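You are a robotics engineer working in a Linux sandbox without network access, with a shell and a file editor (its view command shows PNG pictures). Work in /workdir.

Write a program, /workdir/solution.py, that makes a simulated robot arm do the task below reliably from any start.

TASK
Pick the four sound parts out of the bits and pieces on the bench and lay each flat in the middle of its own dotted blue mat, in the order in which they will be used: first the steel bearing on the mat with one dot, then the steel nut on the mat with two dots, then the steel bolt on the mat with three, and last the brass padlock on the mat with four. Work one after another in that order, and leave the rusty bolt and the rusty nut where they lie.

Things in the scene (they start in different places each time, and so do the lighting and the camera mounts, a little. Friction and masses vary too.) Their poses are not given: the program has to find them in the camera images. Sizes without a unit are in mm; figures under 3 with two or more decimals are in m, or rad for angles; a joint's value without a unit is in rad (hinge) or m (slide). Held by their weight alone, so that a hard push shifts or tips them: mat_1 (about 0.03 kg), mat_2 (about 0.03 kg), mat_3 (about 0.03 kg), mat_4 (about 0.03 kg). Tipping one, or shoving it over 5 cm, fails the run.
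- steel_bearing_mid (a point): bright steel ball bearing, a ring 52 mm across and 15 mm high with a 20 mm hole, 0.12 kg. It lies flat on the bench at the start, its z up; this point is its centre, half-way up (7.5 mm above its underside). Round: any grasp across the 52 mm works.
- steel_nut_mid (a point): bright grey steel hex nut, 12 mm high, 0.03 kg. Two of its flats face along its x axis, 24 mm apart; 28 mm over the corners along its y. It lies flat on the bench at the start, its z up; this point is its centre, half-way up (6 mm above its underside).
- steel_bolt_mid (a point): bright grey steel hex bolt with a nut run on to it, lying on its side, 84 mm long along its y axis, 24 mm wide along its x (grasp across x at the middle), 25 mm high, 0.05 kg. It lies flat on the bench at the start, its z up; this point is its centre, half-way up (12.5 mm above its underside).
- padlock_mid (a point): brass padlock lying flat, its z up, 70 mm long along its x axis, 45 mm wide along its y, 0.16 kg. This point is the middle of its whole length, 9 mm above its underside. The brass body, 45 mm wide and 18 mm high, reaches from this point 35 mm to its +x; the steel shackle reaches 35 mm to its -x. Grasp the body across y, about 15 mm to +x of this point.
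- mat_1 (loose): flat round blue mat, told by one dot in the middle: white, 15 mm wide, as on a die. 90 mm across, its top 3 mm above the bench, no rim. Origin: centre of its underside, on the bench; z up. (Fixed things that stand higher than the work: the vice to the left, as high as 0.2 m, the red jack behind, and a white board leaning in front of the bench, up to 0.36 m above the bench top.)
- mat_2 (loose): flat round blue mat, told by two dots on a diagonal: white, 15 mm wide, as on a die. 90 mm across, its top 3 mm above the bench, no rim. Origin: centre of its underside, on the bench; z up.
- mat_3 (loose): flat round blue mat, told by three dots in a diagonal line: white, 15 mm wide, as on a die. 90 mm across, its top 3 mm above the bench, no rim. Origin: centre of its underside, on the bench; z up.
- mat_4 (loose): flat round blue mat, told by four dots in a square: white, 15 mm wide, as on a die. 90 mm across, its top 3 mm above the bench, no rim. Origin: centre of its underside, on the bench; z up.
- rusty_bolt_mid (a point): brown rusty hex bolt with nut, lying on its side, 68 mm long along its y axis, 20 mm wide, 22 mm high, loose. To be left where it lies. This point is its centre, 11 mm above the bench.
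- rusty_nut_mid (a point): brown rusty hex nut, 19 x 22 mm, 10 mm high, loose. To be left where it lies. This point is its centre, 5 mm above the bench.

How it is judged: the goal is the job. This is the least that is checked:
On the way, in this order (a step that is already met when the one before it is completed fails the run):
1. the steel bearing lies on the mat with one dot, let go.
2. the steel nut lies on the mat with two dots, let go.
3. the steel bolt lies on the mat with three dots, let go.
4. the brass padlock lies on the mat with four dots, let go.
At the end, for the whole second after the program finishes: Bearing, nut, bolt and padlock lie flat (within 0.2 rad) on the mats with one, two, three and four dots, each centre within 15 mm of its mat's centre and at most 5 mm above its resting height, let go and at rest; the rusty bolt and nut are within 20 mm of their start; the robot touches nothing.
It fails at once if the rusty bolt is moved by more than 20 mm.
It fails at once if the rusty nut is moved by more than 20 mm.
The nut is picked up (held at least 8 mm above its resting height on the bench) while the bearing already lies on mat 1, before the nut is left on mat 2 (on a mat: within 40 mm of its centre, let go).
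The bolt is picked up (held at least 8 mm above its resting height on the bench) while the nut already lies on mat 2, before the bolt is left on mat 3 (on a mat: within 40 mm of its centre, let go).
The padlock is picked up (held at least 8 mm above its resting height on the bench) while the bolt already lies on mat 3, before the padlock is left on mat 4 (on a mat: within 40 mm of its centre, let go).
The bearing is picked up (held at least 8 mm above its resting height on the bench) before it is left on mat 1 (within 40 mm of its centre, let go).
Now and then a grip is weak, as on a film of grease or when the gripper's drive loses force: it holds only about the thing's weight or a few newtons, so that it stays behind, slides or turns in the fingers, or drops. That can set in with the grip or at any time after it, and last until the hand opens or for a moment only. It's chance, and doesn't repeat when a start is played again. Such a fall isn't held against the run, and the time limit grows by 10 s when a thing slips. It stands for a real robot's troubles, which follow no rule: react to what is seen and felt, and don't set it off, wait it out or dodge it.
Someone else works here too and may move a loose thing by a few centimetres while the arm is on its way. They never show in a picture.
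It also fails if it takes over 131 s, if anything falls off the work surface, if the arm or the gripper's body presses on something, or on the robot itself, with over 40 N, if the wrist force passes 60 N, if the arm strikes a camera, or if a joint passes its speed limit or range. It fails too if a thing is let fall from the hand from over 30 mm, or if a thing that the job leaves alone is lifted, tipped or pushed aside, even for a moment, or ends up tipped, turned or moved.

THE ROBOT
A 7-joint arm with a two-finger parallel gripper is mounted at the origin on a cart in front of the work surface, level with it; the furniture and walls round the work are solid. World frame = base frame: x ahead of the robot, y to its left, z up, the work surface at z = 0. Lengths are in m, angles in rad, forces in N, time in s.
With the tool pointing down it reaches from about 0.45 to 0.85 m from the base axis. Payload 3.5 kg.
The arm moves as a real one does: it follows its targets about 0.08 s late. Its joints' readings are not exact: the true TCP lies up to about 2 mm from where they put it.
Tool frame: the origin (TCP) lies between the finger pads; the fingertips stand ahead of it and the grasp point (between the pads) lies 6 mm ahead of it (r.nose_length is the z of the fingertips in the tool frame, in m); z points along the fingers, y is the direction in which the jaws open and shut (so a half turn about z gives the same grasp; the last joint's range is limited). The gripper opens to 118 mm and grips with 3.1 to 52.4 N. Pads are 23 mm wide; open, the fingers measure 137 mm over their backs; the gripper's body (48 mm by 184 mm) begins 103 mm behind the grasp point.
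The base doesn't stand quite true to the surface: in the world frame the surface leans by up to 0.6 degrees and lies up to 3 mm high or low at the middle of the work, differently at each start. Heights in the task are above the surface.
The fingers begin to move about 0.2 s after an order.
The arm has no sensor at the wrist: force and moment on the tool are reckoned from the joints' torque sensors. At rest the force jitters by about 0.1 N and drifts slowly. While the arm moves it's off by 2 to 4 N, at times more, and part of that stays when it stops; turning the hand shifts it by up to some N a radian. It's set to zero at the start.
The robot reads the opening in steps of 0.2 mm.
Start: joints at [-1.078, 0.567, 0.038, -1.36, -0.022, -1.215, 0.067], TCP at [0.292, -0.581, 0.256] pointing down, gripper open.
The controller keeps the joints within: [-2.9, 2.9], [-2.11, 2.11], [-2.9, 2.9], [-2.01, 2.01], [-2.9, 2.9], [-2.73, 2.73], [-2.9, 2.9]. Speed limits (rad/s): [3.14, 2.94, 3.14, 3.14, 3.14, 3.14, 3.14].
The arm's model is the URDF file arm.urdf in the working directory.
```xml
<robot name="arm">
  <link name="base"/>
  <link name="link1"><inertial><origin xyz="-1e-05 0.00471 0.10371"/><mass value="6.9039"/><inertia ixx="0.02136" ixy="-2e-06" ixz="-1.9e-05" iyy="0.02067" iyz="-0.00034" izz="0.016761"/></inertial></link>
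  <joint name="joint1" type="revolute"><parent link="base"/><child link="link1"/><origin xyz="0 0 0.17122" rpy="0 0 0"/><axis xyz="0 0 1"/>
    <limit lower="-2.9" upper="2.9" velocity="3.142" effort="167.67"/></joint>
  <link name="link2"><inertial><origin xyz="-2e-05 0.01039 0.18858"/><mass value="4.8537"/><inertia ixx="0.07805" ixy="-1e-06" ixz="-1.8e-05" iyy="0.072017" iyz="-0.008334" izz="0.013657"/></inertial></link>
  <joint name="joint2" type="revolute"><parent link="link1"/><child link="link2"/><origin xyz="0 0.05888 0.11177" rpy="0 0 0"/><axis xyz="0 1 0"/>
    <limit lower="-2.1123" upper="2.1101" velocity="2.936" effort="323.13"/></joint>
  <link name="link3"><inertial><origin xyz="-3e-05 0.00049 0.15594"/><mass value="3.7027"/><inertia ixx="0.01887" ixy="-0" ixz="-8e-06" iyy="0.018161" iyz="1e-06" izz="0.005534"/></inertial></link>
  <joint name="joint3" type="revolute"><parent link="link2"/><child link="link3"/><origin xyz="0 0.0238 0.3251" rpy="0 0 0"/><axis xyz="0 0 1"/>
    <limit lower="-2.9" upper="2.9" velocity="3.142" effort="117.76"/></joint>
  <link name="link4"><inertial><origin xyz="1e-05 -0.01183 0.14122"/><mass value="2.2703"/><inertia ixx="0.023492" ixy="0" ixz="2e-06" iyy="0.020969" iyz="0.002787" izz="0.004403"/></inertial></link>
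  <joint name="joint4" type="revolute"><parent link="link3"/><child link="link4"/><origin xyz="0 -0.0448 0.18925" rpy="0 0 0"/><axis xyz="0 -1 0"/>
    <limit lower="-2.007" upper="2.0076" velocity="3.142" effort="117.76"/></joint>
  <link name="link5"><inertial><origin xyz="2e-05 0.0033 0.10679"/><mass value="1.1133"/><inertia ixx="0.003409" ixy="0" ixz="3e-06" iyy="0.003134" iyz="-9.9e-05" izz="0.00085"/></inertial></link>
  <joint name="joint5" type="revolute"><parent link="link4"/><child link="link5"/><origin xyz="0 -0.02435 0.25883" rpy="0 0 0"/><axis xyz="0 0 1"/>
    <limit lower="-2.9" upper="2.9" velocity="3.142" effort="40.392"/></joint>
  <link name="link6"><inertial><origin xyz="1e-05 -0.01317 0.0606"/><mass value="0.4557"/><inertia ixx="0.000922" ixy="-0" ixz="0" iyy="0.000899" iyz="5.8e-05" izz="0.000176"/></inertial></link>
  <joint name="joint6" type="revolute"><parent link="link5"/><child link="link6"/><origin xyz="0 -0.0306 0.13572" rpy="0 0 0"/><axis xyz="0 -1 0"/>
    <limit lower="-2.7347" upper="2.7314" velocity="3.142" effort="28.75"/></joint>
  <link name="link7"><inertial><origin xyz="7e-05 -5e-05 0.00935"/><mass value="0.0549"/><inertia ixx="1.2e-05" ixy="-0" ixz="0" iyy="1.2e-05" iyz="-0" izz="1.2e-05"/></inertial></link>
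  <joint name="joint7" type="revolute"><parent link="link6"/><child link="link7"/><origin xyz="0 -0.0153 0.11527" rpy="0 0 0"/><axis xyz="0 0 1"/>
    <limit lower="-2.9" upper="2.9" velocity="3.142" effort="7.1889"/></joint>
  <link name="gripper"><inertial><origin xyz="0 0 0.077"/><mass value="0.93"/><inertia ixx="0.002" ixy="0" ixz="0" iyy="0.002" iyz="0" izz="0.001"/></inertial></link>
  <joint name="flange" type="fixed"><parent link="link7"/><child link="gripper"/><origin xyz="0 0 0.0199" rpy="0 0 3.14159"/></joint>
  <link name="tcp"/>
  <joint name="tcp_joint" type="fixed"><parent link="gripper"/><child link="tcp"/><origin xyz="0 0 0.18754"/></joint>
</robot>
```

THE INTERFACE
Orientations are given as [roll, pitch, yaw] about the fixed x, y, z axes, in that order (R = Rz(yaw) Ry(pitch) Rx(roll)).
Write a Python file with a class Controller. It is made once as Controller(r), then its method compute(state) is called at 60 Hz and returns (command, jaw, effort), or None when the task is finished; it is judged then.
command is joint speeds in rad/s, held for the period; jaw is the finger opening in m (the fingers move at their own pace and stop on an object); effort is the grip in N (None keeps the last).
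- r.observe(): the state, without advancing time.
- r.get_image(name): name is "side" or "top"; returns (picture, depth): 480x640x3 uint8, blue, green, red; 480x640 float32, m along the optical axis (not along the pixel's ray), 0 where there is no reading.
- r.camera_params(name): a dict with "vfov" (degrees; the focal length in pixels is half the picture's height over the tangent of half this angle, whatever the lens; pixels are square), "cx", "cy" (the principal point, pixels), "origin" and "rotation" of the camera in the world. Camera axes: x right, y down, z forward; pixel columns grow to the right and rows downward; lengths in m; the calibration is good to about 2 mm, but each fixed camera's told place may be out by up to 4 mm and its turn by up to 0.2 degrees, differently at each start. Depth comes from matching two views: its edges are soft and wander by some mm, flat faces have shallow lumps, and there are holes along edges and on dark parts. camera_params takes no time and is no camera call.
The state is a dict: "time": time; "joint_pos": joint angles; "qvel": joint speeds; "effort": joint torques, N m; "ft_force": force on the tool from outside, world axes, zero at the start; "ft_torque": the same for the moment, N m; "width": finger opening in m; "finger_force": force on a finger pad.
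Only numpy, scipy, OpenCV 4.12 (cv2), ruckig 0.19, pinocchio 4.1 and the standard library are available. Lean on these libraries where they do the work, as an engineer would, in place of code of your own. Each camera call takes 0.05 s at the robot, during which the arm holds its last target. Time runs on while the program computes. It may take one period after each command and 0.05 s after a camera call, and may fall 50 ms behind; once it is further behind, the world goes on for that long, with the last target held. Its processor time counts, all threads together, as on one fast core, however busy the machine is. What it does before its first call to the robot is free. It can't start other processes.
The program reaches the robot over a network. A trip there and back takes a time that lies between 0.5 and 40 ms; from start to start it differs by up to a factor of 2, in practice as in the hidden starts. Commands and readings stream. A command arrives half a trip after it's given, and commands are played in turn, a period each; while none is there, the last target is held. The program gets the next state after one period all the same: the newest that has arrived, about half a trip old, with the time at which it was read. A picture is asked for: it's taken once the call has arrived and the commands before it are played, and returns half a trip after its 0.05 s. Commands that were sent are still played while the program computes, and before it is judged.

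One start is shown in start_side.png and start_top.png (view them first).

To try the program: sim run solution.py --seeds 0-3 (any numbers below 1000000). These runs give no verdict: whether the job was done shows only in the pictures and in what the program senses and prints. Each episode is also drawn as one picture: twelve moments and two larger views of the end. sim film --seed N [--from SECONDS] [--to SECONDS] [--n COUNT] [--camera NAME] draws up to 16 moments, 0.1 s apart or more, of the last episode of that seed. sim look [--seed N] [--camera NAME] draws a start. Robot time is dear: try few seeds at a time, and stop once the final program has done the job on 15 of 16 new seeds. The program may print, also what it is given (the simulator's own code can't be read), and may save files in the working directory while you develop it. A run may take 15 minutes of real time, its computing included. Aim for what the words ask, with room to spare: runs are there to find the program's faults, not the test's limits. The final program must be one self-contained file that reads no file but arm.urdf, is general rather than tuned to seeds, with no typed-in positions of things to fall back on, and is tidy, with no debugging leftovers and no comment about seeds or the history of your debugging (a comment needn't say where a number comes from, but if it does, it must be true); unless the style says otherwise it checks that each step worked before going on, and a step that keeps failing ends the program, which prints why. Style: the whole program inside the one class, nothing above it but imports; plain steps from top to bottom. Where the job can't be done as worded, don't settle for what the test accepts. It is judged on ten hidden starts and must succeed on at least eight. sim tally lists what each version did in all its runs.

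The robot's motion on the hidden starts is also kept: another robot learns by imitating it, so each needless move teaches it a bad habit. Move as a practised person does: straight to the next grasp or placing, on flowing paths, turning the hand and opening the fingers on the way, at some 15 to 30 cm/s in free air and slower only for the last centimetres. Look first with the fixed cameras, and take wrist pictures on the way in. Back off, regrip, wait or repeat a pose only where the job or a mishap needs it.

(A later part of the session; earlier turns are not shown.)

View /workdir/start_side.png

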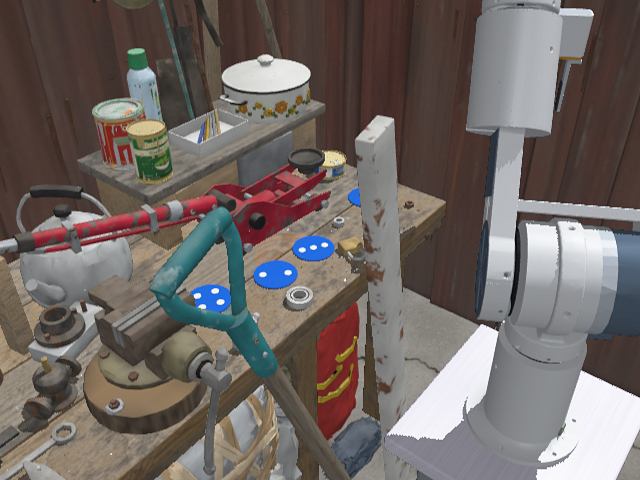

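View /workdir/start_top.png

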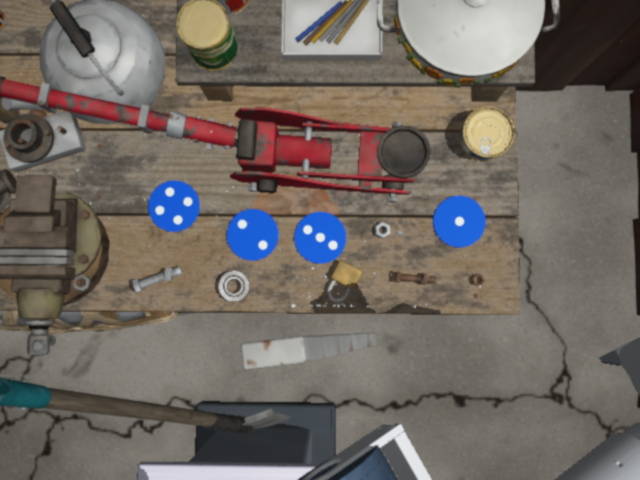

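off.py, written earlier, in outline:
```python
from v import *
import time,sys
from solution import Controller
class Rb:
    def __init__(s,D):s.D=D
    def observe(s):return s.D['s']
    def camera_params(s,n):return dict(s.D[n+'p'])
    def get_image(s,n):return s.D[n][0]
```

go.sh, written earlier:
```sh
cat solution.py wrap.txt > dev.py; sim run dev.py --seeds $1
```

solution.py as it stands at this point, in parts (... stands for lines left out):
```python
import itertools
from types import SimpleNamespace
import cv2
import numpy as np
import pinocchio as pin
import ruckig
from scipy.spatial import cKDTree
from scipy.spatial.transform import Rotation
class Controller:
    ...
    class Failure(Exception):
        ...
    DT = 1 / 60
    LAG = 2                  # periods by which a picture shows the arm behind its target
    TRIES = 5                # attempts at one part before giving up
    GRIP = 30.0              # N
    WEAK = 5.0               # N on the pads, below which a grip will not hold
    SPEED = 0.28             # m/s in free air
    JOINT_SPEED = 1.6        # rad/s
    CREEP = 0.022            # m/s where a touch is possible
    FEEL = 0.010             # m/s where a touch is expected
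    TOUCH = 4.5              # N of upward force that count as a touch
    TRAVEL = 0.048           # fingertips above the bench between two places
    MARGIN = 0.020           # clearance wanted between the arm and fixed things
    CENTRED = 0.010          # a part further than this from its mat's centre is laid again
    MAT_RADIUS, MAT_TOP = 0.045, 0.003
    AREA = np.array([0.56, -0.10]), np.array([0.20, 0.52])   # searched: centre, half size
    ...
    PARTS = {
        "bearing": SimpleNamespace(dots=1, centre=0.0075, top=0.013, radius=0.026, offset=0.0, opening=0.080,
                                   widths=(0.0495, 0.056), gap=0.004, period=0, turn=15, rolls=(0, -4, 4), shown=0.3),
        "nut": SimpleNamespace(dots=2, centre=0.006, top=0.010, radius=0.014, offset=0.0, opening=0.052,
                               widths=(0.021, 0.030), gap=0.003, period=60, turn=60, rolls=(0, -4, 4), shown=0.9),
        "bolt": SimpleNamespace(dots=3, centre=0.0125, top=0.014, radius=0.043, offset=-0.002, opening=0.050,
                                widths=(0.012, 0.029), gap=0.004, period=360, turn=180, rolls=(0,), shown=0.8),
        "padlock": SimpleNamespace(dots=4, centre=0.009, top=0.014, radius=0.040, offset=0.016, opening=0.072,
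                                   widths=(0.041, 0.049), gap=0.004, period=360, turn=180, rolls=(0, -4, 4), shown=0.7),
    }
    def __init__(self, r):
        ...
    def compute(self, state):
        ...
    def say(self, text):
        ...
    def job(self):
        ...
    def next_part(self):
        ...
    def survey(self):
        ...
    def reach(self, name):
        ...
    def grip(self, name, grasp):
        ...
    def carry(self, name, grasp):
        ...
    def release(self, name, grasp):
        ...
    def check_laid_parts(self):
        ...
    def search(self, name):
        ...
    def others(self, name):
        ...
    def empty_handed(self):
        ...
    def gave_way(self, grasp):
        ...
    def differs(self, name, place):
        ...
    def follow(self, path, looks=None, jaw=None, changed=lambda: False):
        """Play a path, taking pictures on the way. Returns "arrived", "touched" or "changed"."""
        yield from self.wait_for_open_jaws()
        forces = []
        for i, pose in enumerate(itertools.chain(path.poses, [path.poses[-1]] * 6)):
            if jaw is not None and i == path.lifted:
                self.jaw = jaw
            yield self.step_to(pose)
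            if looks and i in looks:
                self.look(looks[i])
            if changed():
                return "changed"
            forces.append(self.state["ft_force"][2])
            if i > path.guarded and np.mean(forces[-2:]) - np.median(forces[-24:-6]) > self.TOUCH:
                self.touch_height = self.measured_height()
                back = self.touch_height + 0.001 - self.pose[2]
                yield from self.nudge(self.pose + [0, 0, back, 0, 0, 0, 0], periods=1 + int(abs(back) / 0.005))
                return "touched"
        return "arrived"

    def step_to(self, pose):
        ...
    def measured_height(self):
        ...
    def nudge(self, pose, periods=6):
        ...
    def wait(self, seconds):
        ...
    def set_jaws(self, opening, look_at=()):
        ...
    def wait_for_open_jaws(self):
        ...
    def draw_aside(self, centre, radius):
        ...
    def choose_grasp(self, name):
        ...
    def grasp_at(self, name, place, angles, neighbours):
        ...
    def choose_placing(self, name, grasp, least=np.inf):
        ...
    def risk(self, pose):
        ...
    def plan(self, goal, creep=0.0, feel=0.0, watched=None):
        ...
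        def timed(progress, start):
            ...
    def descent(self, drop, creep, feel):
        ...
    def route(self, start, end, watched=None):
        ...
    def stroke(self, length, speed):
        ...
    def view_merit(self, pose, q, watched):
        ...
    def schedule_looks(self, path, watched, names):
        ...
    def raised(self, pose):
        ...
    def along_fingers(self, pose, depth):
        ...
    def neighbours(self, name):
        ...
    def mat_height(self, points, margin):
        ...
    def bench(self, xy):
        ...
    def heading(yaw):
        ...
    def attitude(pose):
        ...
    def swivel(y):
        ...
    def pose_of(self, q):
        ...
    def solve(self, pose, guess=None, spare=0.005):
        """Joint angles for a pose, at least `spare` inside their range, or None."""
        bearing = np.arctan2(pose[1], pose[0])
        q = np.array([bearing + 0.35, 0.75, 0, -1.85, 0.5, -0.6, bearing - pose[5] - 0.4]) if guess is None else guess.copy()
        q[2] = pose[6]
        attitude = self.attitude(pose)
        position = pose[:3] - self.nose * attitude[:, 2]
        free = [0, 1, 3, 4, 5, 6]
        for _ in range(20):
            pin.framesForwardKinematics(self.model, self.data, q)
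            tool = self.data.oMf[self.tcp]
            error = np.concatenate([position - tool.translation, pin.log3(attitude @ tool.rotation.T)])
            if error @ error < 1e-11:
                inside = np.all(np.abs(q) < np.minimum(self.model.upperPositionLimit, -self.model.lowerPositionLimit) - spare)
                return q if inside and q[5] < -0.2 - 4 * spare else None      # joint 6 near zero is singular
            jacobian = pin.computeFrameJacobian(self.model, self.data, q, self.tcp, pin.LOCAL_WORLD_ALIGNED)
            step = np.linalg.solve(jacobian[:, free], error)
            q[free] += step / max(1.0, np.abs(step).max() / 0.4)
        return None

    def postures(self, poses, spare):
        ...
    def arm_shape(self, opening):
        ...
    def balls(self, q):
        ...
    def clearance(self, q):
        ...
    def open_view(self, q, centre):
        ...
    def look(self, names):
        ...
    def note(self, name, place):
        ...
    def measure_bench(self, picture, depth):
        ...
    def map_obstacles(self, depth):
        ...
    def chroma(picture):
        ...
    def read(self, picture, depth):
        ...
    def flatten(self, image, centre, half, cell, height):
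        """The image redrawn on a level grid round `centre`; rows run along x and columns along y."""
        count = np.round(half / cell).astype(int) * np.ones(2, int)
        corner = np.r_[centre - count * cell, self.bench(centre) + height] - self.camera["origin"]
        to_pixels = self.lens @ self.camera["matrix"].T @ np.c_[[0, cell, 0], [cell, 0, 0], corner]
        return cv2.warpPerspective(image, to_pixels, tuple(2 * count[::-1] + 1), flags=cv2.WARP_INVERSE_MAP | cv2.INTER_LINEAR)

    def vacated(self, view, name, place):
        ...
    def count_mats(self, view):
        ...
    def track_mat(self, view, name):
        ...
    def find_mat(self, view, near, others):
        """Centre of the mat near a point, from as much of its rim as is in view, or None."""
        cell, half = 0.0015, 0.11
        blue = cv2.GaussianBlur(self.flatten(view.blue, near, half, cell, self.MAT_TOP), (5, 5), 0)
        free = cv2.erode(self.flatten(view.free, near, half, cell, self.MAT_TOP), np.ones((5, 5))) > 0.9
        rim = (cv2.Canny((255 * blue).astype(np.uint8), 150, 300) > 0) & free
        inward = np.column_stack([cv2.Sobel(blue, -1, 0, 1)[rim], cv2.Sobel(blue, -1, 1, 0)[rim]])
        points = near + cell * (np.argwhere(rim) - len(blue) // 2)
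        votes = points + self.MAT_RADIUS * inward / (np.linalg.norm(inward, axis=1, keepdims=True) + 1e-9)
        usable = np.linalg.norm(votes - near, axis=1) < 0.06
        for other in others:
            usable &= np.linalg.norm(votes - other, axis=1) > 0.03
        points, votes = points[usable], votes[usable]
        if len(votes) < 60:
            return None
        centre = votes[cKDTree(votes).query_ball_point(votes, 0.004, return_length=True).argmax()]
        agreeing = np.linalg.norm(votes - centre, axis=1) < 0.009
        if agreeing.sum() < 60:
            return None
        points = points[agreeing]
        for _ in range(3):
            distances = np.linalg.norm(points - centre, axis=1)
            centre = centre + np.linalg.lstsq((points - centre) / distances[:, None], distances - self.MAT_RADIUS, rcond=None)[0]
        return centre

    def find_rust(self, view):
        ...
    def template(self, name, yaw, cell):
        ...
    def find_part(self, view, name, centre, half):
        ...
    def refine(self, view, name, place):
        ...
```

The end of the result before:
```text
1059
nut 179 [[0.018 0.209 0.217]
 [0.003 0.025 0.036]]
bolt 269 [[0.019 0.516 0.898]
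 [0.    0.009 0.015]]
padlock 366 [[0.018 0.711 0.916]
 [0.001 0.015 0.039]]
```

```bash
cd /workdir; sed -n 1,74p solution.py; sed -n 330,560p solution.py; awk 'length>125{print FILENAME": "FNR": "length}' solution.py; wc -l solution.py
```

```text
import itertools
from types import SimpleNamespace

import cv2
import numpy as np
import pinocchio as pin
import ruckig
from scipy.spatial import cKDTree
from scipy.spatial.transform import Rotation


class Controller:
    """Lays the bearing, nut, bolt and padlock on the mats with one to four dots.

    The job is a generator that yields one joint-speed command per period.
    A hand pose is [x, y, z, roll, pitch, yaw, swivel]: the point between the
    fingertips, the hand's lean from straight down, its turn about the vertical,
    and the angle of joint 3. A part's place is [x, y, yaw]; its yaw is that of a
    hand whose jaws shut across it.
    """

    class Failure(Exception):
        """A step cannot be done; the program ends and prints why."""

    DT = 1 / 60
    LAG = 2                  # periods by which a picture shows the arm behind its target
    TRIES = 5                # attempts at one part before giving up
    GRIP = 30.0              # N
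    WEAK = 5.0               # N on the pads, below which a grip will not hold
    SPEED = 0.28             # m/s in free air
    JOINT_SPEED = 1.6        # rad/s
    CREEP = 0.022            # m/s where a touch is possible
    FEEL = 0.010             # m/s where a touch is expected
    TOUCH = 4.5              # N of upward force that count as a touch
    TRAVEL = 0.048           # fingertips above the bench between two places
    MARGIN = 0.020           # clearance wanted between the arm and fixed things
    CENTRED = 0.010          # a part further than this from its mat's centre is laid again
    MAT_RADIUS, MAT_TOP = 0.045, 0.003
    AREA = np.array([0.56, -0.10]), np.array([0.20, 0.52])   # searched: centre, half size

    # In the order of work. centre, top: heights of the part's middle and of its visible
    # outline; radius: half its length; offset: from its middle to the grasp, along the pads;
    # widths: what the jaws may read on it; gap: fingertips above its underside;
    # period: turn that maps its outline on itself; turn: step between equal grasps (degrees);
    # rolls: sideways leans of the hand that it tolerates (the bolt topples at a few degrees);
    # shown: share of its outline that must be in view to place it.
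    PARTS = {
        "bearing": SimpleNamespace(dots=1, centre=0.0075, top=0.013, radius=0.026, offset=0.0, opening=0.080,
                                   widths=(0.0495, 0.056), gap=0.004, period=0, turn=15, rolls=(0, -4, 4), shown=0.3),
        "nut": SimpleNamespace(dots=2, centre=0.006, top=0.010, radius=0.014, offset=0.0, opening=0.052,
                               widths=(0.021, 0.030), gap=0.003, period=60, turn=60, rolls=(0, -4, 4), shown=0.9),
        "bolt": SimpleNamespace(dots=3, centre=0.0125, top=0.014, radius=0.043, offset=-0.002, opening=0.050,
                                widths=(0.012, 0.029), gap=0.004, period=360, turn=180, rolls=(0,), shown=0.8),
        "padlock": SimpleNamespace(dots=4, centre=0.009, top=0.014, radius=0.040, offset=0.016, opening=0.072,
                                   widths=(0.041, 0.049), gap=0.004, period=360, turn=180, rolls=(0, -4, 4), shown=0.7),
    }

    def __init__(self, r):
        cv2.setNumThreads(1)
        self.model = pin.buildModelFromUrdf("arm.urdf")
        self.data = self.model.createData()
        self.tcp = self.model.getFrameId("tcp")
        self.templates = {name: [(yaw, self.template(name, yaw, 0.002))
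                                 for yaw in np.radians(np.arange(0, max(part.period, 1), 10))]
                          for name, part in self.PARTS.items()}
        self.r = r
        self.nose = r.nose_length
        self.state = r.observe()
        self.q = self.state["joint_pos"].copy()
        self.pose = self.pose_of(self.q)
        self.jaw = self.state["width"]
        self.shape = self.arm_shape(self.jaw)
        self.parts = {}              # name -> place in the camera's reckoning; absent while lost
        self.lost = {}               # name -> where a lost part was last known to be
        yield np.zeros(7)
        if look_at:
            self.look(look_at)

    def wait_for_open_jaws(self):
        yield np.zeros(7)
        deadline = self.state["time"] + 1.5
        while self.state["width"] < self.jaw - 0.008:
            if self.state["time"] > deadline:
                raise self.Failure("the jaws do not open")
            yield np.zeros(7)

    def draw_aside(self, centre, radius):
        """Go to the nearest raised pose that leaves this disc of the bench in view."""
        if self.pose[2] > self.TRAVEL - 0.01 and self.open_view(self.q, centre) > radius:
            return
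        middle = np.mean([mat[0] for mat in self.mats.values()]) - self.MAT_RADIUS
        for shift in sorted(np.arange(-0.5, 0.5, 0.02), key=abs):
            for yaw in (self.pose[5], np.pi * round(self.pose[5] / np.pi)):
                pose = np.array([middle, self.pose[1] + shift, self.TRAVEL + 0.03, 0, 0, yaw, self.swivel(self.pose[1] + shift)])
                q = self.solve(pose)
                if (q is not None and self.open_view(q, centre) > radius and self.clearance(q) > self.MARGIN
                        and self.route(self.raised(self.pose), pose) is not None):
                    yield from self.follow(self.plan(pose))
                    return

    # ------------------------------------------------------------------ planning

    def choose_grasp(self, name):
        """The grasp with the least turning and leaning that keeps clear, here and at the mat."""
        part, place = self.PARTS[name], self.parts[name].copy()
        yaws = place[2] + np.radians(np.arange(-720, 720, part.turn))
        # The hand's body hides least and has most room when it lies along y. Pitch keeps the pads
        # flat on the part and so costs less than roll. More swivel reaches nearer the base.
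        options = sorted((0.6 * abs(yaw - self.pose[5]) + abs(np.sin(yaw)) + 2 * abs(pitch) + 5 * pitch ** 2
                          + 13 * abs(roll) - 2.5 * more, (roll, pitch, yaw, self.swivel(place[1]) + more))
                         for yaw in yaws if abs(yaw - self.pose[5]) < 2.4
                         for pitch in np.radians(range(-30, 31, 6))
                         for roll in np.radians(part.rolls)
                         for more in (0.0, -0.35))
        neighbours = self.neighbours(name)
        best, least = None, np.inf
        for cost, angles in options:
            if cost >= least:
                break
            grasp, crowding = self.grasp_at(name, place, angles, neighbours)
            cost += crowding + self.risk(grasp.pose)
            if cost < least:
                cost += self.choose_placing(name, grasp, least - cost)[0]
            if cost < least and self.route(self.raised(self.pose), self.raised(grasp.pose)) is not None:
                best, least = grasp, cost
        if best is None:
            raise self.Failure(f"there is no room to grasp the {name} and lay it down")
        return best

    def grasp_at(self, name, place, angles, neighbours):
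        """The grasp with this attitude, and a cost for fingers near other things or high on the part."""
        part, (roll, pitch, yaw, _) = self.PARTS[name], angles
        spot = place[:2] + part.offset * self.heading(place[2])
        outline = np.array([spot + along * self.heading(yaw) + across * self.heading(yaw + np.pi / 2)
                            for along in (-0.0115, 0, 0.0115)
                            for across in (-part.opening / 2 - 0.01, part.opening / 2 + 0.01)])
        support = self.mat_height(place[None, :2], 0.0)
        floor = max(support, self.mat_height(outline, 0.004))
        lowest_corner = 0.0115 * abs(np.sin(pitch)) + (part.opening / 2 + 0.01) * abs(np.sin(roll))
        tips = floor + part.gap + lowest_corner
        pose = np.r_[spot - self.bias, self.bench(spot) + support + part.centre, angles]
        pose += self.along_fingers(pose, support + part.centre - tips)
        crowding = (400 * max(0.0, 0.012 - neighbours.query(outline)[0].min()) + 500 * (floor - support)
                    + 500 * max(0.0, tips - support - part.centre + 0.001))
        return SimpleNamespace(pose=pose, place=place, centre=place[:2] - self.bias, gap=floor + part.gap - support,
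                               level=self.bench(spot) + support - self.plane[2]), crowding

    def choose_placing(self, name, grasp, least=np.inf):
        """Cost and pose of laying the part on its mat, turned about the vertical as little as will do."""
        mat, best = self.mats[name], None
        rise = self.bench(mat) + self.MAT_TOP - self.plane[2] - grasp.level
        for turn in np.radians(sorted(range(-105, 106, 15), key=abs)):
            if 0.6 * abs(turn) >= least:
                break
            lever = Rotation.from_euler("z", turn).apply(np.r_[grasp.pose[:2] - grasp.centre, 0])[:2]
            pose = np.r_[mat - self.bias + lever, grasp.pose[2:6] + [rise, 0, 0, turn], self.swivel(mat[1])]
            cost = 0.6 * abs(turn) + self.risk(pose)
            if cost < least and self.route(self.raised(grasp.pose), self.raised(pose)) is not None:
                best, least = pose, cost
        return (np.inf, None) if best is None else (least, best)

    def risk(self, pose):
        """Cost of too little clearance at a low pose and above it; infinite if they cannot be taken."""
        clearance = self.MARGIN
        for each in (pose, self.raised(pose)):
            q = self.solve(each, spare=0.025)
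            clearance = min(clearance, 0.0 if q is None else self.clearance(q))
            if clearance < 0.004:
                return np.inf
        return 8 * (1 - clearance / self.MARGIN) ** 2 + 2 * (1 - clearance / self.MARGIN)

    def plan(self, goal, creep=0.0, feel=0.0, watched=None):
        """One flowing path: up along the fingers, over, and down, slowly for the last `creep` and `feel`."""
        up, over = self.raised(self.pose), self.raised(goal)
        if np.abs(up - over).max() < 0.003:          # already over the goal
            up, over = self.pose, goal + self.along_fingers(goal, goal[2] - self.pose[2])
        curve = self.route(up, over, watched)
        postures = None if curve is None else self.postures(curve, spare=0.005)
        if postures is None:
            raise self.Failure("there is no clear path for the arm")
        # A stride is as long as the fingertips' way or, where that takes longer, the busiest joint's.
        strides = np.maximum(np.linalg.norm(np.diff(curve[:, :3], axis=0), axis=1),
                             np.abs(np.diff(postures, axis=0)).max(axis=1) * self.SPEED / self.JOINT_SPEED)
        lengths = np.r_[0, np.cumsum(strides + 1e-9)]
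        rising = self.stroke(up[2] - self.pose[2], 0.18)
        crossing = self.stroke(lengths[-1], self.SPEED)
        sinking = self.descent(over[2] - goal[2], creep, feel)
        start_over = int(0.45 * len(rising))
        start_down = max(start_over + len(crossing) - 20, len(rising))
        count = max(start_over + len(crossing), start_down + len(sinking))

        def timed(progress, start):
            return np.interp(np.arange(count), start + np.arange(len(progress)), progress, left=0.0)

        travelled = timed(crossing, start_over) * lengths[-1]
        poses = np.column_stack([np.interp(travelled, lengths, column) for column in curve.T])
        poses += np.outer(timed(rising, 0) - 1, up - self.pose) + np.outer(timed(sinking, start_down), goal - over)
        return SimpleNamespace(poses=poses, lifted=len(rising) // 2, guarded=start_down + 8 if creep else np.inf)

    def descent(self, drop, creep, feel):
        """Progress from 0 to 1, period by period, of a descent that slows down in two steps."""
        if drop < 1e-4:
            return np.ones(1)
        depths = np.maximum(0.0, drop - np.array([drop, creep, feel, 0.0]))
        times = np.r_[0, np.cumsum(np.diff(depths) / [0.11, self.CREEP, self.FEEL])]
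        progress = np.interp(np.arange(0, times[-1] + self.DT, self.DT), times, depths) / drop
        smoothing = np.hanning(18)
        return np.cumsum(np.convolve(np.diff(progress), smoothing / smoothing.sum()))

    def route(self, start, end, watched=None):
        """The straightest curve between two raised poses that keeps clear of fixed things, or None.

        It loses height early, and bends a little more if that gives a good late view of the watched disc.
        """
        s = np.linspace(0, 1, 61)[:, None]
        best, least = None, np.inf
        # A curve bows along x: early, late, and at the very last.
        shapes = 3 * s * (1 - s) * np.hstack([1 - s, s, 1.8 * s ** 3])
        sizes = (0, -0.035, 0.04, -0.07, 0.08, 0.14, 0.22)
        bows = list(itertools.product(sizes, sizes, [0]))
        if watched:
            bows += itertools.product((0, 0.08, 0.14), [0], (0.1, 0.16, 0.22))
        for cost, bow in sorted((np.linalg.norm(bow), bow) for bow in bows):
            if cost >= least:
                break
            curve = start + s * (end - start)
            curve[:, 2:3] -= s * (1 - s) * max(0.0, start[2] - end[2])
            curve[:, 0] += shapes @ bow
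            postures = self.postures(curve[::3], spare=0.012)
            if postures is None:
                continue
            if watched:
                cost -= 4 * max([-0.15] + [self.view_merit(pose, q, watched) for pose, q in zip(curve[::3], postures)])
            if cost < least:
                clearances = [self.clearance(q) for q in postures]
                cost += 40 * max(0.0, min(self.MARGIN, clearances[0], clearances[-1]) - 0.002 - min(clearances))
                if cost < least and min(clearances) > 0.003:
                    best, least = curve, cost
        return best

    def stroke(self, length, speed):
        """Progress from 0 to 1, period by period, of a jerk-limited move."""
        if length < 1e-4:
            return np.ones(1)
        move, trajectory = ruckig.InputParameter(1), ruckig.Trajectory(1)
        move.target_position, move.max_velocity = [length], [speed]
        move.max_acceleration, move.max_jerk = [0.8], [5.0]
        ruckig.Ruckig(1).calculate(move, trajectory)
        times = np.linspace(0, trajectory.duration, int(trajectory.duration / self.DT) + 2)[1:]
        return np.array([trajectory.at_time(t)[0][0] for t in times]) / length

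    def view_merit(self, pose, q, watched):
        """At most zero: less if the arm hides the watched disc or its surroundings, or is still far from it."""
        centre, radius = watched
        to_go = np.linalg.norm(pose[:3] - [*centre, 0])
        return min(0.0, self.open_view(q, centre) - radius - 0.025) - max(0.0, to_go - 0.17) - 0.05 * to_go

    def schedule_looks(self, path, watched, names):
        """Look at the goal late on the way in, and at laid parts that are still unconfirmed."""
        ticks = np.arange(18, min(len(path.poses), path.guarded + 10), 2)
        postures = dict(zip(ticks, self.postures(path.poses[ticks], spare=0.0) or []))
        looks = {}
        moments = [tick for tick, q in postures.items() if self.open_view(q, watched[0]) > 0]
        if moments:
            best = max(moments, key=lambda tick: self.view_merit(path.poses[tick], postures[tick], watched))
            looks[best] = names + list(self.laid)
        for name in self.laid:
            seen = [tick for tick, q in postures.items() if self.open_view(q, self.mats[name]) > 0.7 * self.PARTS[name].radius]
            # A picture is taken at the end of the path in any case.
            if seen and seen[-1] < ticks[-1] and not set(seen) & set(looks):
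                looks[seen[len(seen) // 2]] = names + [name]
        return {tick + self.LAG: wanted for tick, wanted in looks.items()}

    def raised(self, pose):
        return pose - self.along_fingers(pose, max(0.0, self.bench(pose[:2]) + self.TRAVEL - pose[2]))

    def along_fingers(self, pose, depth):
        """The change of pose that goes this much deeper in the direction of the fingers."""
        axis = self.attitude(pose)[:, 2]
        return np.r_[axis * depth / -axis[2], np.zeros(4)]

    def neighbours(self, name):
        """Points on the other loose parts, for the fingers to keep away from."""
        points = [self.rust, [[9.0, 9.0]]]
        for other, place in self.parts.items():
            if other != name:
                drawing = self.template(other, place[2], 0.002)
                points.append(place[:2] + 0.002 * (np.argwhere(abs(drawing) > 0.3) - len(drawing) // 2))
        return cKDTree(np.vstack(points))

    def mat_height(self, points, margin):
        """Height of the mats if one lies under any of these points."""
        distances = np.linalg.norm(points[:, None] - np.array(list(self.mats.values())), axis=2)
        return self.MAT_TOP if distances.min() < self.MAT_RADIUS + margin else 0.0

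    def bench(self, xy):
        return self.plane[:2] @ (xy - self.middle) + self.plane[2]

    @staticmethod
    def heading(yaw):
        return np.array([np.cos(yaw), np.sin(yaw)])

    # ------------------------------------------------------------------ the arm

    @staticmethod
solution.py: 349: 129
solution.py: 523: 127
solution.py: 588: 126
solution.py: 726: 127
solution.py: 784: 129
853 solution.py
```

```bash
cd /workdir; python3 - <<'E'
s=open('solution.py').read()
def rep(a,b,n=1):
    global s
    assert s.count(a)==n,(a,s.count(a))
    s=s.replace(a,b)
rep('''        for shift in sorted(np.arange(-0.5, 0.5, 0.02), key=abs):''','''        for y in self.pose[1] + np.array(sorted(np.arange(-0.5, 0.5, 0.02), key=abs)):''')
rep("[middle, self.pose[1] + shift, self.TRAVEL + 0.03, 0, 0, yaw, self.swivel(self.pose[1] + shift)]","[middle, y, self.TRAVEL + 0.03, 0, 0, yaw, self.swivel(y)]")
rep("for tick, q in postures.items() if self.open_view(q, self.mats[name])","for tick, q in postures.items()\n                    if self.open_view(q, self.mats[name])")
rep("points = [self.rust, [[9.0, 9.0]]]","points = [self.rust]")
rep("        return cv2.warpPerspective(image, to_pixels, tuple(2 * count[::-1] + 1), flags","        return cv2.warpPerspective(image, to_pixels, tuple(2 * count[::-1] + 1),\n                                   flags")
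rep('''            centre = centre + np.linalg.lstsq((points - centre) / distances[:, None], distances - self.MAT_RADIUS, rcond=None)[0]''','''            outward = (points - centre) / distances[:, None]
            centre = centre + np.linalg.lstsq(outward, distances - self.MAT_RADIUS, rcond=None)[0]''')
rep('''        q = np.array([bearing + 0.35, 0.75, 0, -1.85, 0.5, -0.6, bearing - pose[5] - 0.4]) if guess is None else guess.copy()
''','''        usual = [bearing + 0.35, 0.75, 0, -1.85, 0.5, -0.6, bearing - pose[5] - 0.4]
        q = np.array(usual if guess is None else guess)
''')
s=s.replace("bearing = np.arctan2","azimuth = np.arctan2").replace("[bearing + 0.35","[azimuth + 0.35").replace("bearing - pose[5]","azimuth - pose[5]")
open('solution.py','w').write(s)
E
python3 -c "
from scipy.spatial import cKDTree;import numpy as np;print(cKDTree(np.zeros((0,2))).query([[0,0.]]))"; sim run solution.py --seeds 100-107 | grep -v "is laid"
```

```text
(array([inf]), array([0]))
seed 100: ran (29.57 s, 0.75 s of it while the program computed)
  peaks (forces smoothed over 0.04 s; joint_speed as a share of its limit): {'wrist_N': 14.32, 'joint_speed': 0.5}
  printed:
      9.9 s  the bearing is seen 6.0 mm from its mat's centre
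     14.7 s  the nut is seen 0.8 mm from its mat's centre
     21.4 s  the bolt is seen 1.1 mm from its mat's centre
     28.2 s  the padlock is seen 1.5 mm from its mat's centre
     28.2 s  all four parts are seen in the middle of their mats
seed 101: ran (31.1 s, 0.81 s of it while the program computed)
  peaks (forces smoothed over 0.04 s; joint_speed as a share of its limit): {'wrist_N': 23.66, 'joint_speed': 0.5}
  printed:
     12.2 s  the bearing is seen 2.1 mm from its mat's centre
     19.7 s  the nut is seen 1.7 mm from its mat's centre
     25.4 s  the bolt is seen 2.5 mm from its mat's centre
     29.7 s  the padlock is seen 2.7 mm from its mat's centre
     29.7 s  all four parts are seen in the middle of their mats
seed 102: ran (29.62 s, 0.45 s of it while the program computed)
  peaks (forces smoothed over 0.04 s; joint_speed as a share of its limit): {'wrist_N': 14.77, 'joint_speed': 0.51}; upsets: ['steel_bearing was moved 26 mm at 1.0 s']
  printed:
      1.3 s  the bearing has been moved: aiming anew
      8.7 s  the bearing is seen 3.1 mm from its mat's centre
     16.6 s  the nut is seen 0.9 mm from its mat's centre
     23.8 s  the bolt is seen 4.6 mm from its mat's centre
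     28.2 s  the padlock is seen 5.5 mm from its mat's centre
     28.2 s  all four parts are seen in the middle of their mats
seed 103: ran (21.49 s, 1.07 s of it while the program computed)
  peaks (forces smoothed over 0.04 s; joint_speed as a share of its limit): {'wrist_N': 14.5, 'joint_speed': 0.51}; upsets: ['steel_bearing was moved 18 mm at 1.0 s']
  printed:
      1.3 s  the bearing has been moved: aiming anew
      9.6 s  the bearing is seen 9.4 mm from its mat's centre
     17.2 s  the nut is seen 5.3 mm from its mat's centre
    Stopped at 20.1 s: there is no room to grasp the padlock and lay it down
seed 104: ran (30.36 s, 0.64 s of it while the program computed)
  peaks (forces smoothed over 0.04 s; joint_speed as a share of its limit): {'wrist_N': 17.17, 'joint_speed': 0.5}
  printed:
     10.2 s  the bearing is seen 0.8 mm from its mat's centre
     20.2 s  the nut is seen 1.2 mm from its mat's centre
     23.1 s  the bolt is seen 1.8 mm from its mat's centre
     29.0 s  the padlock is seen 2.1 mm from its mat's centre
     29.0 s  all four parts are seen in the middle of their mats
seed 105: ran (32.52 s, 1.02 s of it while the program computed)
  peaks (forces smoothed over 0.04 s; joint_speed as a share of its limit): {'wrist_N': 16.83, 'joint_speed': 0.5}; upsets: ['steel_bearing was moved 29 mm at 3.2 s']
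  printed:
      3.6 s  the bearing has been moved: aiming anew
     12.4 s  the bearing is seen 7.9 mm from its mat's centre
     20.9 s  the nut is seen 5.7 mm from its mat's centre
     25.0 s  the bolt is seen 2.5 mm from its mat's centre
     31.1 s  the padlock is seen 2.4 mm from its mat's centre
     31.1 s  all four parts are seen in the middle of their mats
seed 106: ran (31.04 s, 0.7 s of it while the program computed)
  peaks (forces smoothed over 0.04 s; joint_speed as a share of its limit): {'wrist_N': 17.4, 'joint_speed': 0.5}
  printed:
      9.8 s  the bearing is seen 3.3 mm from its mat's centre
     14.0 s  the nut is seen 0.9 mm from its mat's centre
     23.6 s  the bolt is seen 1.4 mm from its mat's centre
     29.6 s  the padlock is seen 0.8 mm from its mat's centre
     29.6 s  all four parts are seen in the middle of their mats
seed 107: ran (30.41 s, 0.72 s of it while the program computed)
  peaks (forces smoothed over 0.04 s; joint_speed as a share of its limit): {'wrist_N': 16.79, 'joint_speed': 0.34}
  printed:
      9.2 s  the bearing is seen 3.8 mm from its mat's centre
     15.1 s  the nut is seen 1.0 mm from its mat's centre
     22.4 s  the bolt is seen 3.4 mm from its mat's centre
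     29.0 s  the padlock is seen 0.6 mm from its mat's centre
     29.0 s  all four parts are seen in the middle of their mats
seed 100 drawn, picture: /workdir/pics/film_75_100.png
seed 101 drawn, picture: /workdir/pics/film_75_101.png
seed 102 drawn, picture: /workdir/pics/film_75_102.png
seed 103 drawn, picture: /workdir/pics/film_75_103.png
seed 104 drawn, picture: /workdir/pics/film_75_104.png
seed 105 drawn, picture: /workdir/pics/film_75_105.png
seed 106 drawn, picture: /workdir/pics/film_75_106.png
seed 107 drawn, picture: /workdir/pics/film_75_107.png
8 run
```

```bash
cd /workdir; mv L/* L0; sh go.sh 103 | grep -v "is laid"; python3 - <<'E'
from off import *
import glob
L,I,ev,cam=pickle.load(open(glob.glob('L/*')[0],'rb'))
c=Controller(Rb({'s':L[0][0],'top':[I[0][2]],'topp':cam}));c.survey();print(c.parts,c.mats,L[-1][1]);c.shape=c.arm_shape(.072)
c.pose=L[-1][1];c.q=c.solve(c.pose);c.bias=np.array([0,0.]);p=c.parts['padlock']
for b in (0,-.008,.008):
 c.bias[1]=b
 for roll in(0,-4,4):
  o=[]
  for pitch in(-30,-18,-6,0,6,18,30):
    g,cr=c.grasp_at('padlock',p,(np.radians(roll),np.radians(pitch),(p[2]+np.pi/2)%np.pi-np.pi/2,c.swivel(p[1])),c.neighbours('padlock'));q=c.solve(g.pose,spare=.025)
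    o.append(None if q is None else (round(c.clearance(q)*1e3),round(c.clearance(c.solve(c.raised(g.pose)))*1e3),round(float(c.choose_placing('padlock',g)[0]),1)))
  print(b,roll,o)
print(c.clearance(c.q),c.clearance(c.solve(c.raised(c.pose))))
E
```

View /workdir/pics/film_75_103.png

```text
seed 103: ran (21.39 s, 0.97 s of it while the program computed)
  peaks (forces smoothed over 0.04 s; joint_speed as a share of its limit): {'wrist_N': 14.11, 'joint_speed': 0.51}; upsets: ['steel_bearing was moved 18 mm at 0.9 s']
  printed:
      1.2 s     [dbg] bearing [ 0.452 -0.416  0.   ] -> [ 0.452 -0.434  0.   ] hand [ 0.371 -0.499  0.095]
      1.2 s  the bearing has been moved: aiming anew
      9.6 s  the bearing is seen 9.4 mm from its mat's centre
      9.6 s     [dbg] bearing [ 0.577 -0.376  0.   ] -> [ 0.578 -0.366  0.   ] hand [ 0.549 -0.24   0.001]
     17.2 s  the nut is seen 5.5 mm from its mat's centre
     17.2 s     [dbg] nut [0.572 0.105 0.482] -> [0.568 0.101 0.53 ] hand [ 0.464 -0.184  0.005]
    Stopped at 20.0 s: there is no room to grasp the padlock and lay it down
    L/751869585.pk bias [0.8 8.1] plane [ 0.0085  0.0026 -0.0011] 1.2 c 105.6 w80 | 3.9 t 8.9 w80 | 7.0 t 2.1 w51 | 9.5 a 0.0 w52 | 13.1 t 2.2 w23 | 17.1 a 0.0 w50 | 20.0 t 2.8 w23
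seed 103 drawn, picture: /workdir/pics/film_76_103.png
1 run
{'bearing': array([ 0.452, -0.416,  0.   ]), 'nut': array([ 0.549, -0.24 ,  0.482]), 'bolt': array([ 0.464, -0.176,  5.003]), 'padlock': array([0.467, 0.003, 5.824])} {'bearing': array([ 0.577, -0.376]), 'nut': array([0.572, 0.105]), 'bolt': array([ 0.542, -0.026]), 'padlock': array([ 0.54 , -0.138])} [ 0.54  -0.033  0.009  0.     0.     2.384 -0.374]
0 0 [None, None, None, (45, 45, 0.1), (56, 60, 0.2), (68, 77, 0.2), (44, 47, 0.9)]
0 -4 [None, None, None, (49, 50, 0.2), (60, 65, 0.3), (68, 76, 0.5), (44, 46, 0.9)]
0 4 [None, None, None, (39, 38, 0.0), (52, 54, 0.0), (67, 77, 0.0), (43, 47, 0.4)]
Traceback (most recent call last):
  File "<stdin>", line 12, in <module>
OverflowError: cannot convert float infinity to integer
```

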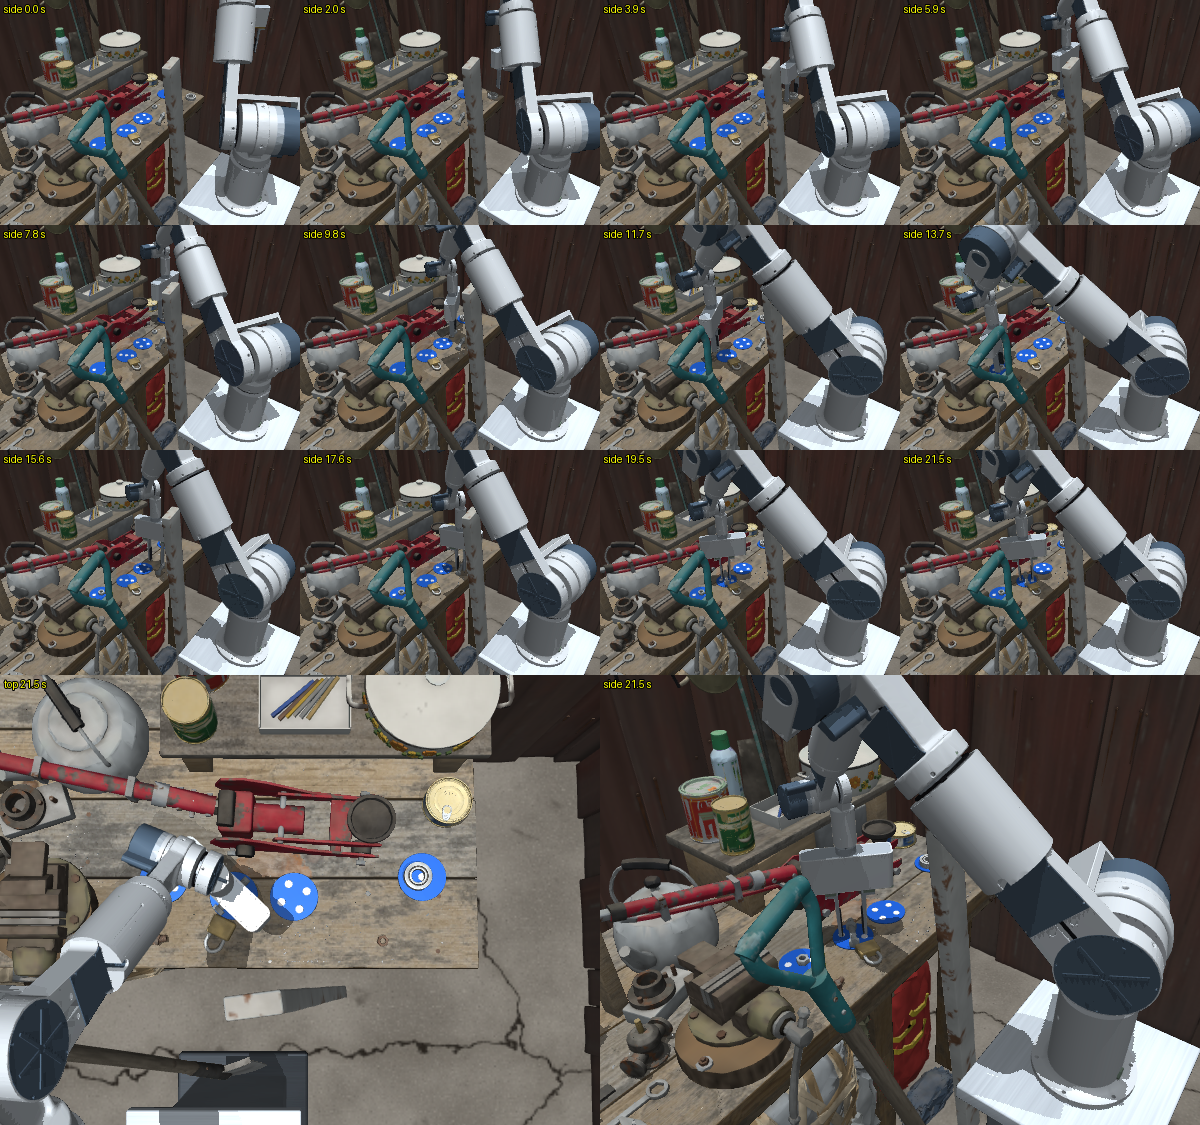

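```bash
cd /workdir; python3 - <<'E'
s=open('solution.py').read()
def rep(a,b,n=1):
    global s
    assert s.count(a)==n,(a,s.count(a))
    s=s.replace(a,b)
rep("for yaw in yaws if abs(yaw - self.pose[5]) < 2.4","for yaw in yaws if abs(yaw) < 3.3")
rep("options = sorted((0.6 * abs(yaw - self.pose[5]) + abs(np.sin(yaw))","options = sorted((self.turning(self.pose[5], yaw) + abs(np.sin(yaw))")
rep("cost = 0.6 * abs(turn) + self.risk(pose)","cost = self.turning(grasp.pose[5], pose[5]) + self.risk(pose)")
rep('''            if 0.6 * abs(turn) >= least:
                break
            lever = Rotation.from_euler("z", turn).apply(np.r_[grasp.pose[:2] - grasp.centre, 0])[:2]
            pose = np.r_[mat - self.bias + lever, grasp''','''            if self.turning(grasp.pose[5], grasp.pose[5] + turn) >= least:
                continue
            spot = mat - self.bias + lever * self.heading(grasp.pose[5] + turn)
            pose = np.r_[spot, grasp''')
rep('''        for turn in np.radians(sorted(range(-105''','''        # The jaws centre the part between them; along the pads it stays where it was gripped.
        lever = (grasp.pose[:2] - grasp.place[:2] + self.bias) @ self.heading(grasp.pose[5])
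        for turn in np.radians(sorted(range(-105''')
rep(" centre=place[:2] - self.bias,","")
rep('''    def risk(self, pose):''','''    @staticmethod
    def turning(start, end):
        """Cost of turning the hand, higher if that winds the wrist up towards its limit."""
        return 0.6 * abs(end - start) + 0.5 * max(0.0, abs(end) - 1.8)

    def risk(self, pose):''')
rep("for yaw in (self.pose[5], np.pi * round(self.pose[5] / np.pi)):","for yaw in (self.pose[5], np.pi * round(self.pose[5] / np.pi), 0.0):")
open('solution.py','w').write(s)
E
cat > mc.py <<'E'
from off import *
from multiprocessing import Pool
Ds=load()
def one(k):
    g_=np.random.default_rng(k);c=Controller(Rb(Ds[k%24]));c.survey();c.rust=np.zeros((0,2))
    slots=np.array([[.46,.125],[.46,.003],[.464,-.185],[.462,-.305],[.456,-.416],[.546,-.242]])
    ms=np.array([[.58,.107],[.545,-.028],[.543,-.138],[.57,-.382]])
    ps=slots[g_.permutation(6)[:4]]+g_.uniform(-1,1,(4,2))*[.013,.014];m=ms[g_.permutation(4)]+g_.uniform(-1,1,(4,2))*[.014,.008]
    for i,n in enumerate(c.PARTS):
        c.mats[n]=m[i];c.parts[n]=np.r_[ps[i],[0,g_.uniform(0,1.05),-np.pi/2+g_.uniform(-.62,.62),g_.uniform(-.62,.62)][i]]
    a=g_.uniform(0,6.28);c.parts['bearing'][:2]+=g_.uniform(0,.035)*np.array([np.cos(a),np.sin(a)])*(k%2);c.bias=g_.uniform(-.005,.005,2)
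    cl=1;vm=0;cpu=0;yw=0;who=None
    try:
      for n,pt in c.PARTS.items():
        c.shape=c.arm_shape(pt.opening);t=time.process_time();g=c.choose_grasp(n);W=(g.place[:2],pt.radius)
        pa=c.plan(g.pose+c.along_fingers(g.pose,.013*(n=='bearing')),.02,.001,W);c.schedule_looks(pa,W,[n]);cpu=max(cpu,time.process_time()-t)
        for leg in(0,1):
            if leg: c.q=c.solve(g.pose,c.q);c.pose=g.pose.copy();pa=c.plan(c.choose_placing(n,g)[1],.012,.004)
            for i,p in enumerate(pa.poses):
                vm=max(vm,abs(c.step_to(p)).max())
                if i%3==0 and c.clearance(c.q)<cl: cl=c.clearance(c.q);who=(n,leg,g.place.round(3),np.degrees(g.pose[3:6]).round())
        c.parts[n][:2]=c.mats[n];yw=max(yw,abs(c.pose[5]))
      c.jaw=0;n='aside';list(c.draw_aside(c.mats['padlock'],.055));assert c.open_view(c.q,c.mats['padlock'])>.055
    except Exception as e: return (k,'FAIL',n,repr(e),c.parts.get(n),c.mats.get(n),c.pose)
    return (k,cl,vm,cpu,yw,who)
if __name__=='__main__':
    R_=Pool(4).map(one,range(int(sys.argv[1])))
    for r in R_:
        if r[1]=='FAIL': print(*r)
    ok=[r for r in R_ if r[1]!='FAIL'];print(len(ok));print(np.percentile([r[1:5] for r in ok],[0,2,10,50,98,100],axis=0))
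    for r in sorted(ok,key=lambda r:r[1])[:10]: print(r[0],round(r[1]*1e3),*r[5])
E
OMP_NUM_THREADS=1 OPENBLAS_NUM_THREADS=1 python3 mc.py 600
```

```text
40 FAIL padlock Failure('there is no room to grasp the padlock and lay it down') [ 0.446 -0.427 -0.206] [ 0.56  -0.384] [ 0.554 -0.141  0.012  0.    -0.524 -1.857 -0.257]
93 FAIL bolt Failure('there is no room to grasp the bolt and lay it down') [ 0.452 -0.172 -1.98 ] [0.592 0.1  ] [ 0.533 -0.143  0.007  0.     0.105 -0.436 -0.257]
598
[[0.002 0.708 0.041 0.151]
 [0.007 0.936 0.092 0.448]
 [0.012 1.223 0.129 0.695]
 [0.018 1.591 0.205 1.254]
 [0.026 1.604 1.097 2.123]
 [0.032 1.615 2.543 2.626]]
106 2 bolt 0 [ 0.452 -0.002 -1.093] [  0.   6. -63.]
274 3 bolt 1 [ 0.552 -0.254 -1.676] [ 0. 30. 84.]
391 4 padlock 1 [0.471 0.137 0.177] [ 4.  6. 10.]
79 4 bolt 0 [ 0.457 -0.008 -1.263] [  0.   6. -72.]
42 4 bolt 0 [ 0.553 -0.252 -1.999] [  0. -24.  65.]
66 5 bolt 0 [ 0.544 -0.243 -1.907] [  0. -24.  71.]
290 5 padlock 0 [ 0.472 -0.292 -0.263] [  0.   0. -15.]
428 5 padlock 0 [ 0.446 -0.426 -0.291] [  0.   0. -17.]
402 6 bolt 1 [ 0.552 -0.246 -1.818] [ 0. 30. 76.]
135 7 padlock 0 [ 0.458 -0.414  0.417] [ 0.  0. 24.]
```

```bash
cd /workdir; python3 - <<'E'
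s=open('solution.py').read()
def rep(a,b,n=1):
    global s
    assert s.count(a)==n,(a,s.count(a))
    s=s.replace(a,b)
def between(a,b,new):
    global s
    i=s.index(a);j=s.index(b,i);s=s[:i]+new+s[j:]
rep("rolls=(0, -4, 4)","roll_cost=13",3);rep("rolls=(0,)","roll_cost=45")
rep("# rolls: sideways leans of the hand that it tolerates (the bolt topples at a few degrees);","# roll_cost: how much a sideways lean of the hand is shunned (it can topple the bolt);")
rep("np.radians(part.rolls)","np.radians([0, -4, 4])");rep("+ 13 * abs(roll)","+ part.roll_cost * abs(roll)")
rep('''            if cost < least and self.route(self.raised(self.pose), self.raised(grasp.pose)) is not None:
''','''            if cost < least:
                cost += self.route(self.raised(self.pose), self.raised(grasp.pose), least - cost)[0]
            if cost < least:
''')
rep('''            if cost < least and self.route(self.raised(grasp.pose), self.raised(pose)) is not None:
''','''            if cost < least:
                cost += self.route(self.raised(grasp.pose), self.raised(pose), least - cost)[0]
            if cost < least:
''')
rep("self.route(self.raised(self.pose), pose) is not None","self.route(self.raised(self.pose), pose, 1.0)[1] is not None")
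rep("curve = self.route(up, over, watched)","curve = self.route(up, over, watched=watched)[1]")
rep("def route(self, start, end, watched=None):","def route(self, start, end, least=np.inf, watched=None):")
rep('"""The straightest curve between two raised poses that keeps clear of fixed things, or None.','"""Cost and poses of the straightest curve between two raised poses that keeps clear of fixed things.')
rep('''        best, least = None, np.inf
        # A curve''','''        best = None
        # A curve''')
between("                cost += 40 * max","    def stroke",'''                at_ends = min(self.MARGIN, clearances[0], clearances[-1]) - 0.003
                cost += max(0.0, self.tightness(min(clearances)) - self.tightness(at_ends))
                if cost < least and min(clearances) > min(0.003, at_ends):
                    best, least = curve, cost
        return (np.inf, None) if best is None else (least, best)

''')
rep('''        return 8 * (1 - clearance / self.MARGIN) ** 2 + 2 * (1 - clearance / self.MARGIN)
''','''        return self.tightness(clearance)

    def tightness(self, clearance):
        lack = max(0.0, 1 - clearance / self.MARGIN)
        return 8 * lack ** 2 + 2 * lack
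''')
rep("lifted=len(rising) // 2, guarded","under_way=start_over + len(crossing) // 3,\n                               guarded")
rep("i == path.lifted","i == path.under_way")
open('solution.py','w').write(s)
E
sed -i 's/    for r in sorted(ok,key=lambda r:r\[1\])/    print(np.percentile([r[3] for r in ok],[75,90]))\n&/' mc.py; OMP_NUM_THREADS=1 OPENBLAS_NUM_THREADS=1 python3 mc.py 600; python3 off.py v | sed 's/np.int64//g' | grep -e bolt | cut -c1-130
```

```text
600
[[0.004 0.737 0.039 0.151]
 [0.01  0.933 0.09  0.448]
 [0.013 1.221 0.123 0.693]
 [0.018 1.591 0.191 1.268]
 [0.026 1.604 1.352 2.161]
 [0.032 1.615 4.503 2.676]]
[0.313 0.506]
391 4 padlock 1 [0.471 0.137 0.177] [ 4.  6. 10.]
290 5 padlock 0 [ 0.472 -0.292 -0.263] [  0.   0. -15.]
428 5 padlock 0 [ 0.446 -0.426 -0.291] [  0.   0. -17.]
40 5 padlock 0 [ 0.446 -0.427 -0.206] [  0.   0. -12.]
135 7 padlock 0 [ 0.458 -0.414  0.417] [ 0.  0. 24.]
412 7 bolt 0 [ 0.452 -0.178 -1.947] [  0. -30.  68.]
584 8 padlock 0 [0.452 0.008 0.003] [0. 0. 0.]
302 8 padlock 0 [ 0.473 -0.008  0.487] [ 0.  0. 28.]
531 8 padlock 0 [ 0.556 -0.244  0.232] [ 0. -6. 13.]
596 8 padlock 0 [ 0.47  -0.296  0.54 ] [ 0.  0. 31.]
Traceback (most recent call last):
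  File "/workdir/off.py", line 19, in <module>
    t=time.time();c.find_part(view,n,c.parts[n][:2],np.full(2,c.PARTS[n].radius+.065)) if n in c.parts else None;sc.append('%.2f/%dms'%(c.dbg,(time.time()-t)*1e3))
                                                                                                                                        ^^^^^
AttributeError: 'Controller' object has no attribute 'dbg'
```

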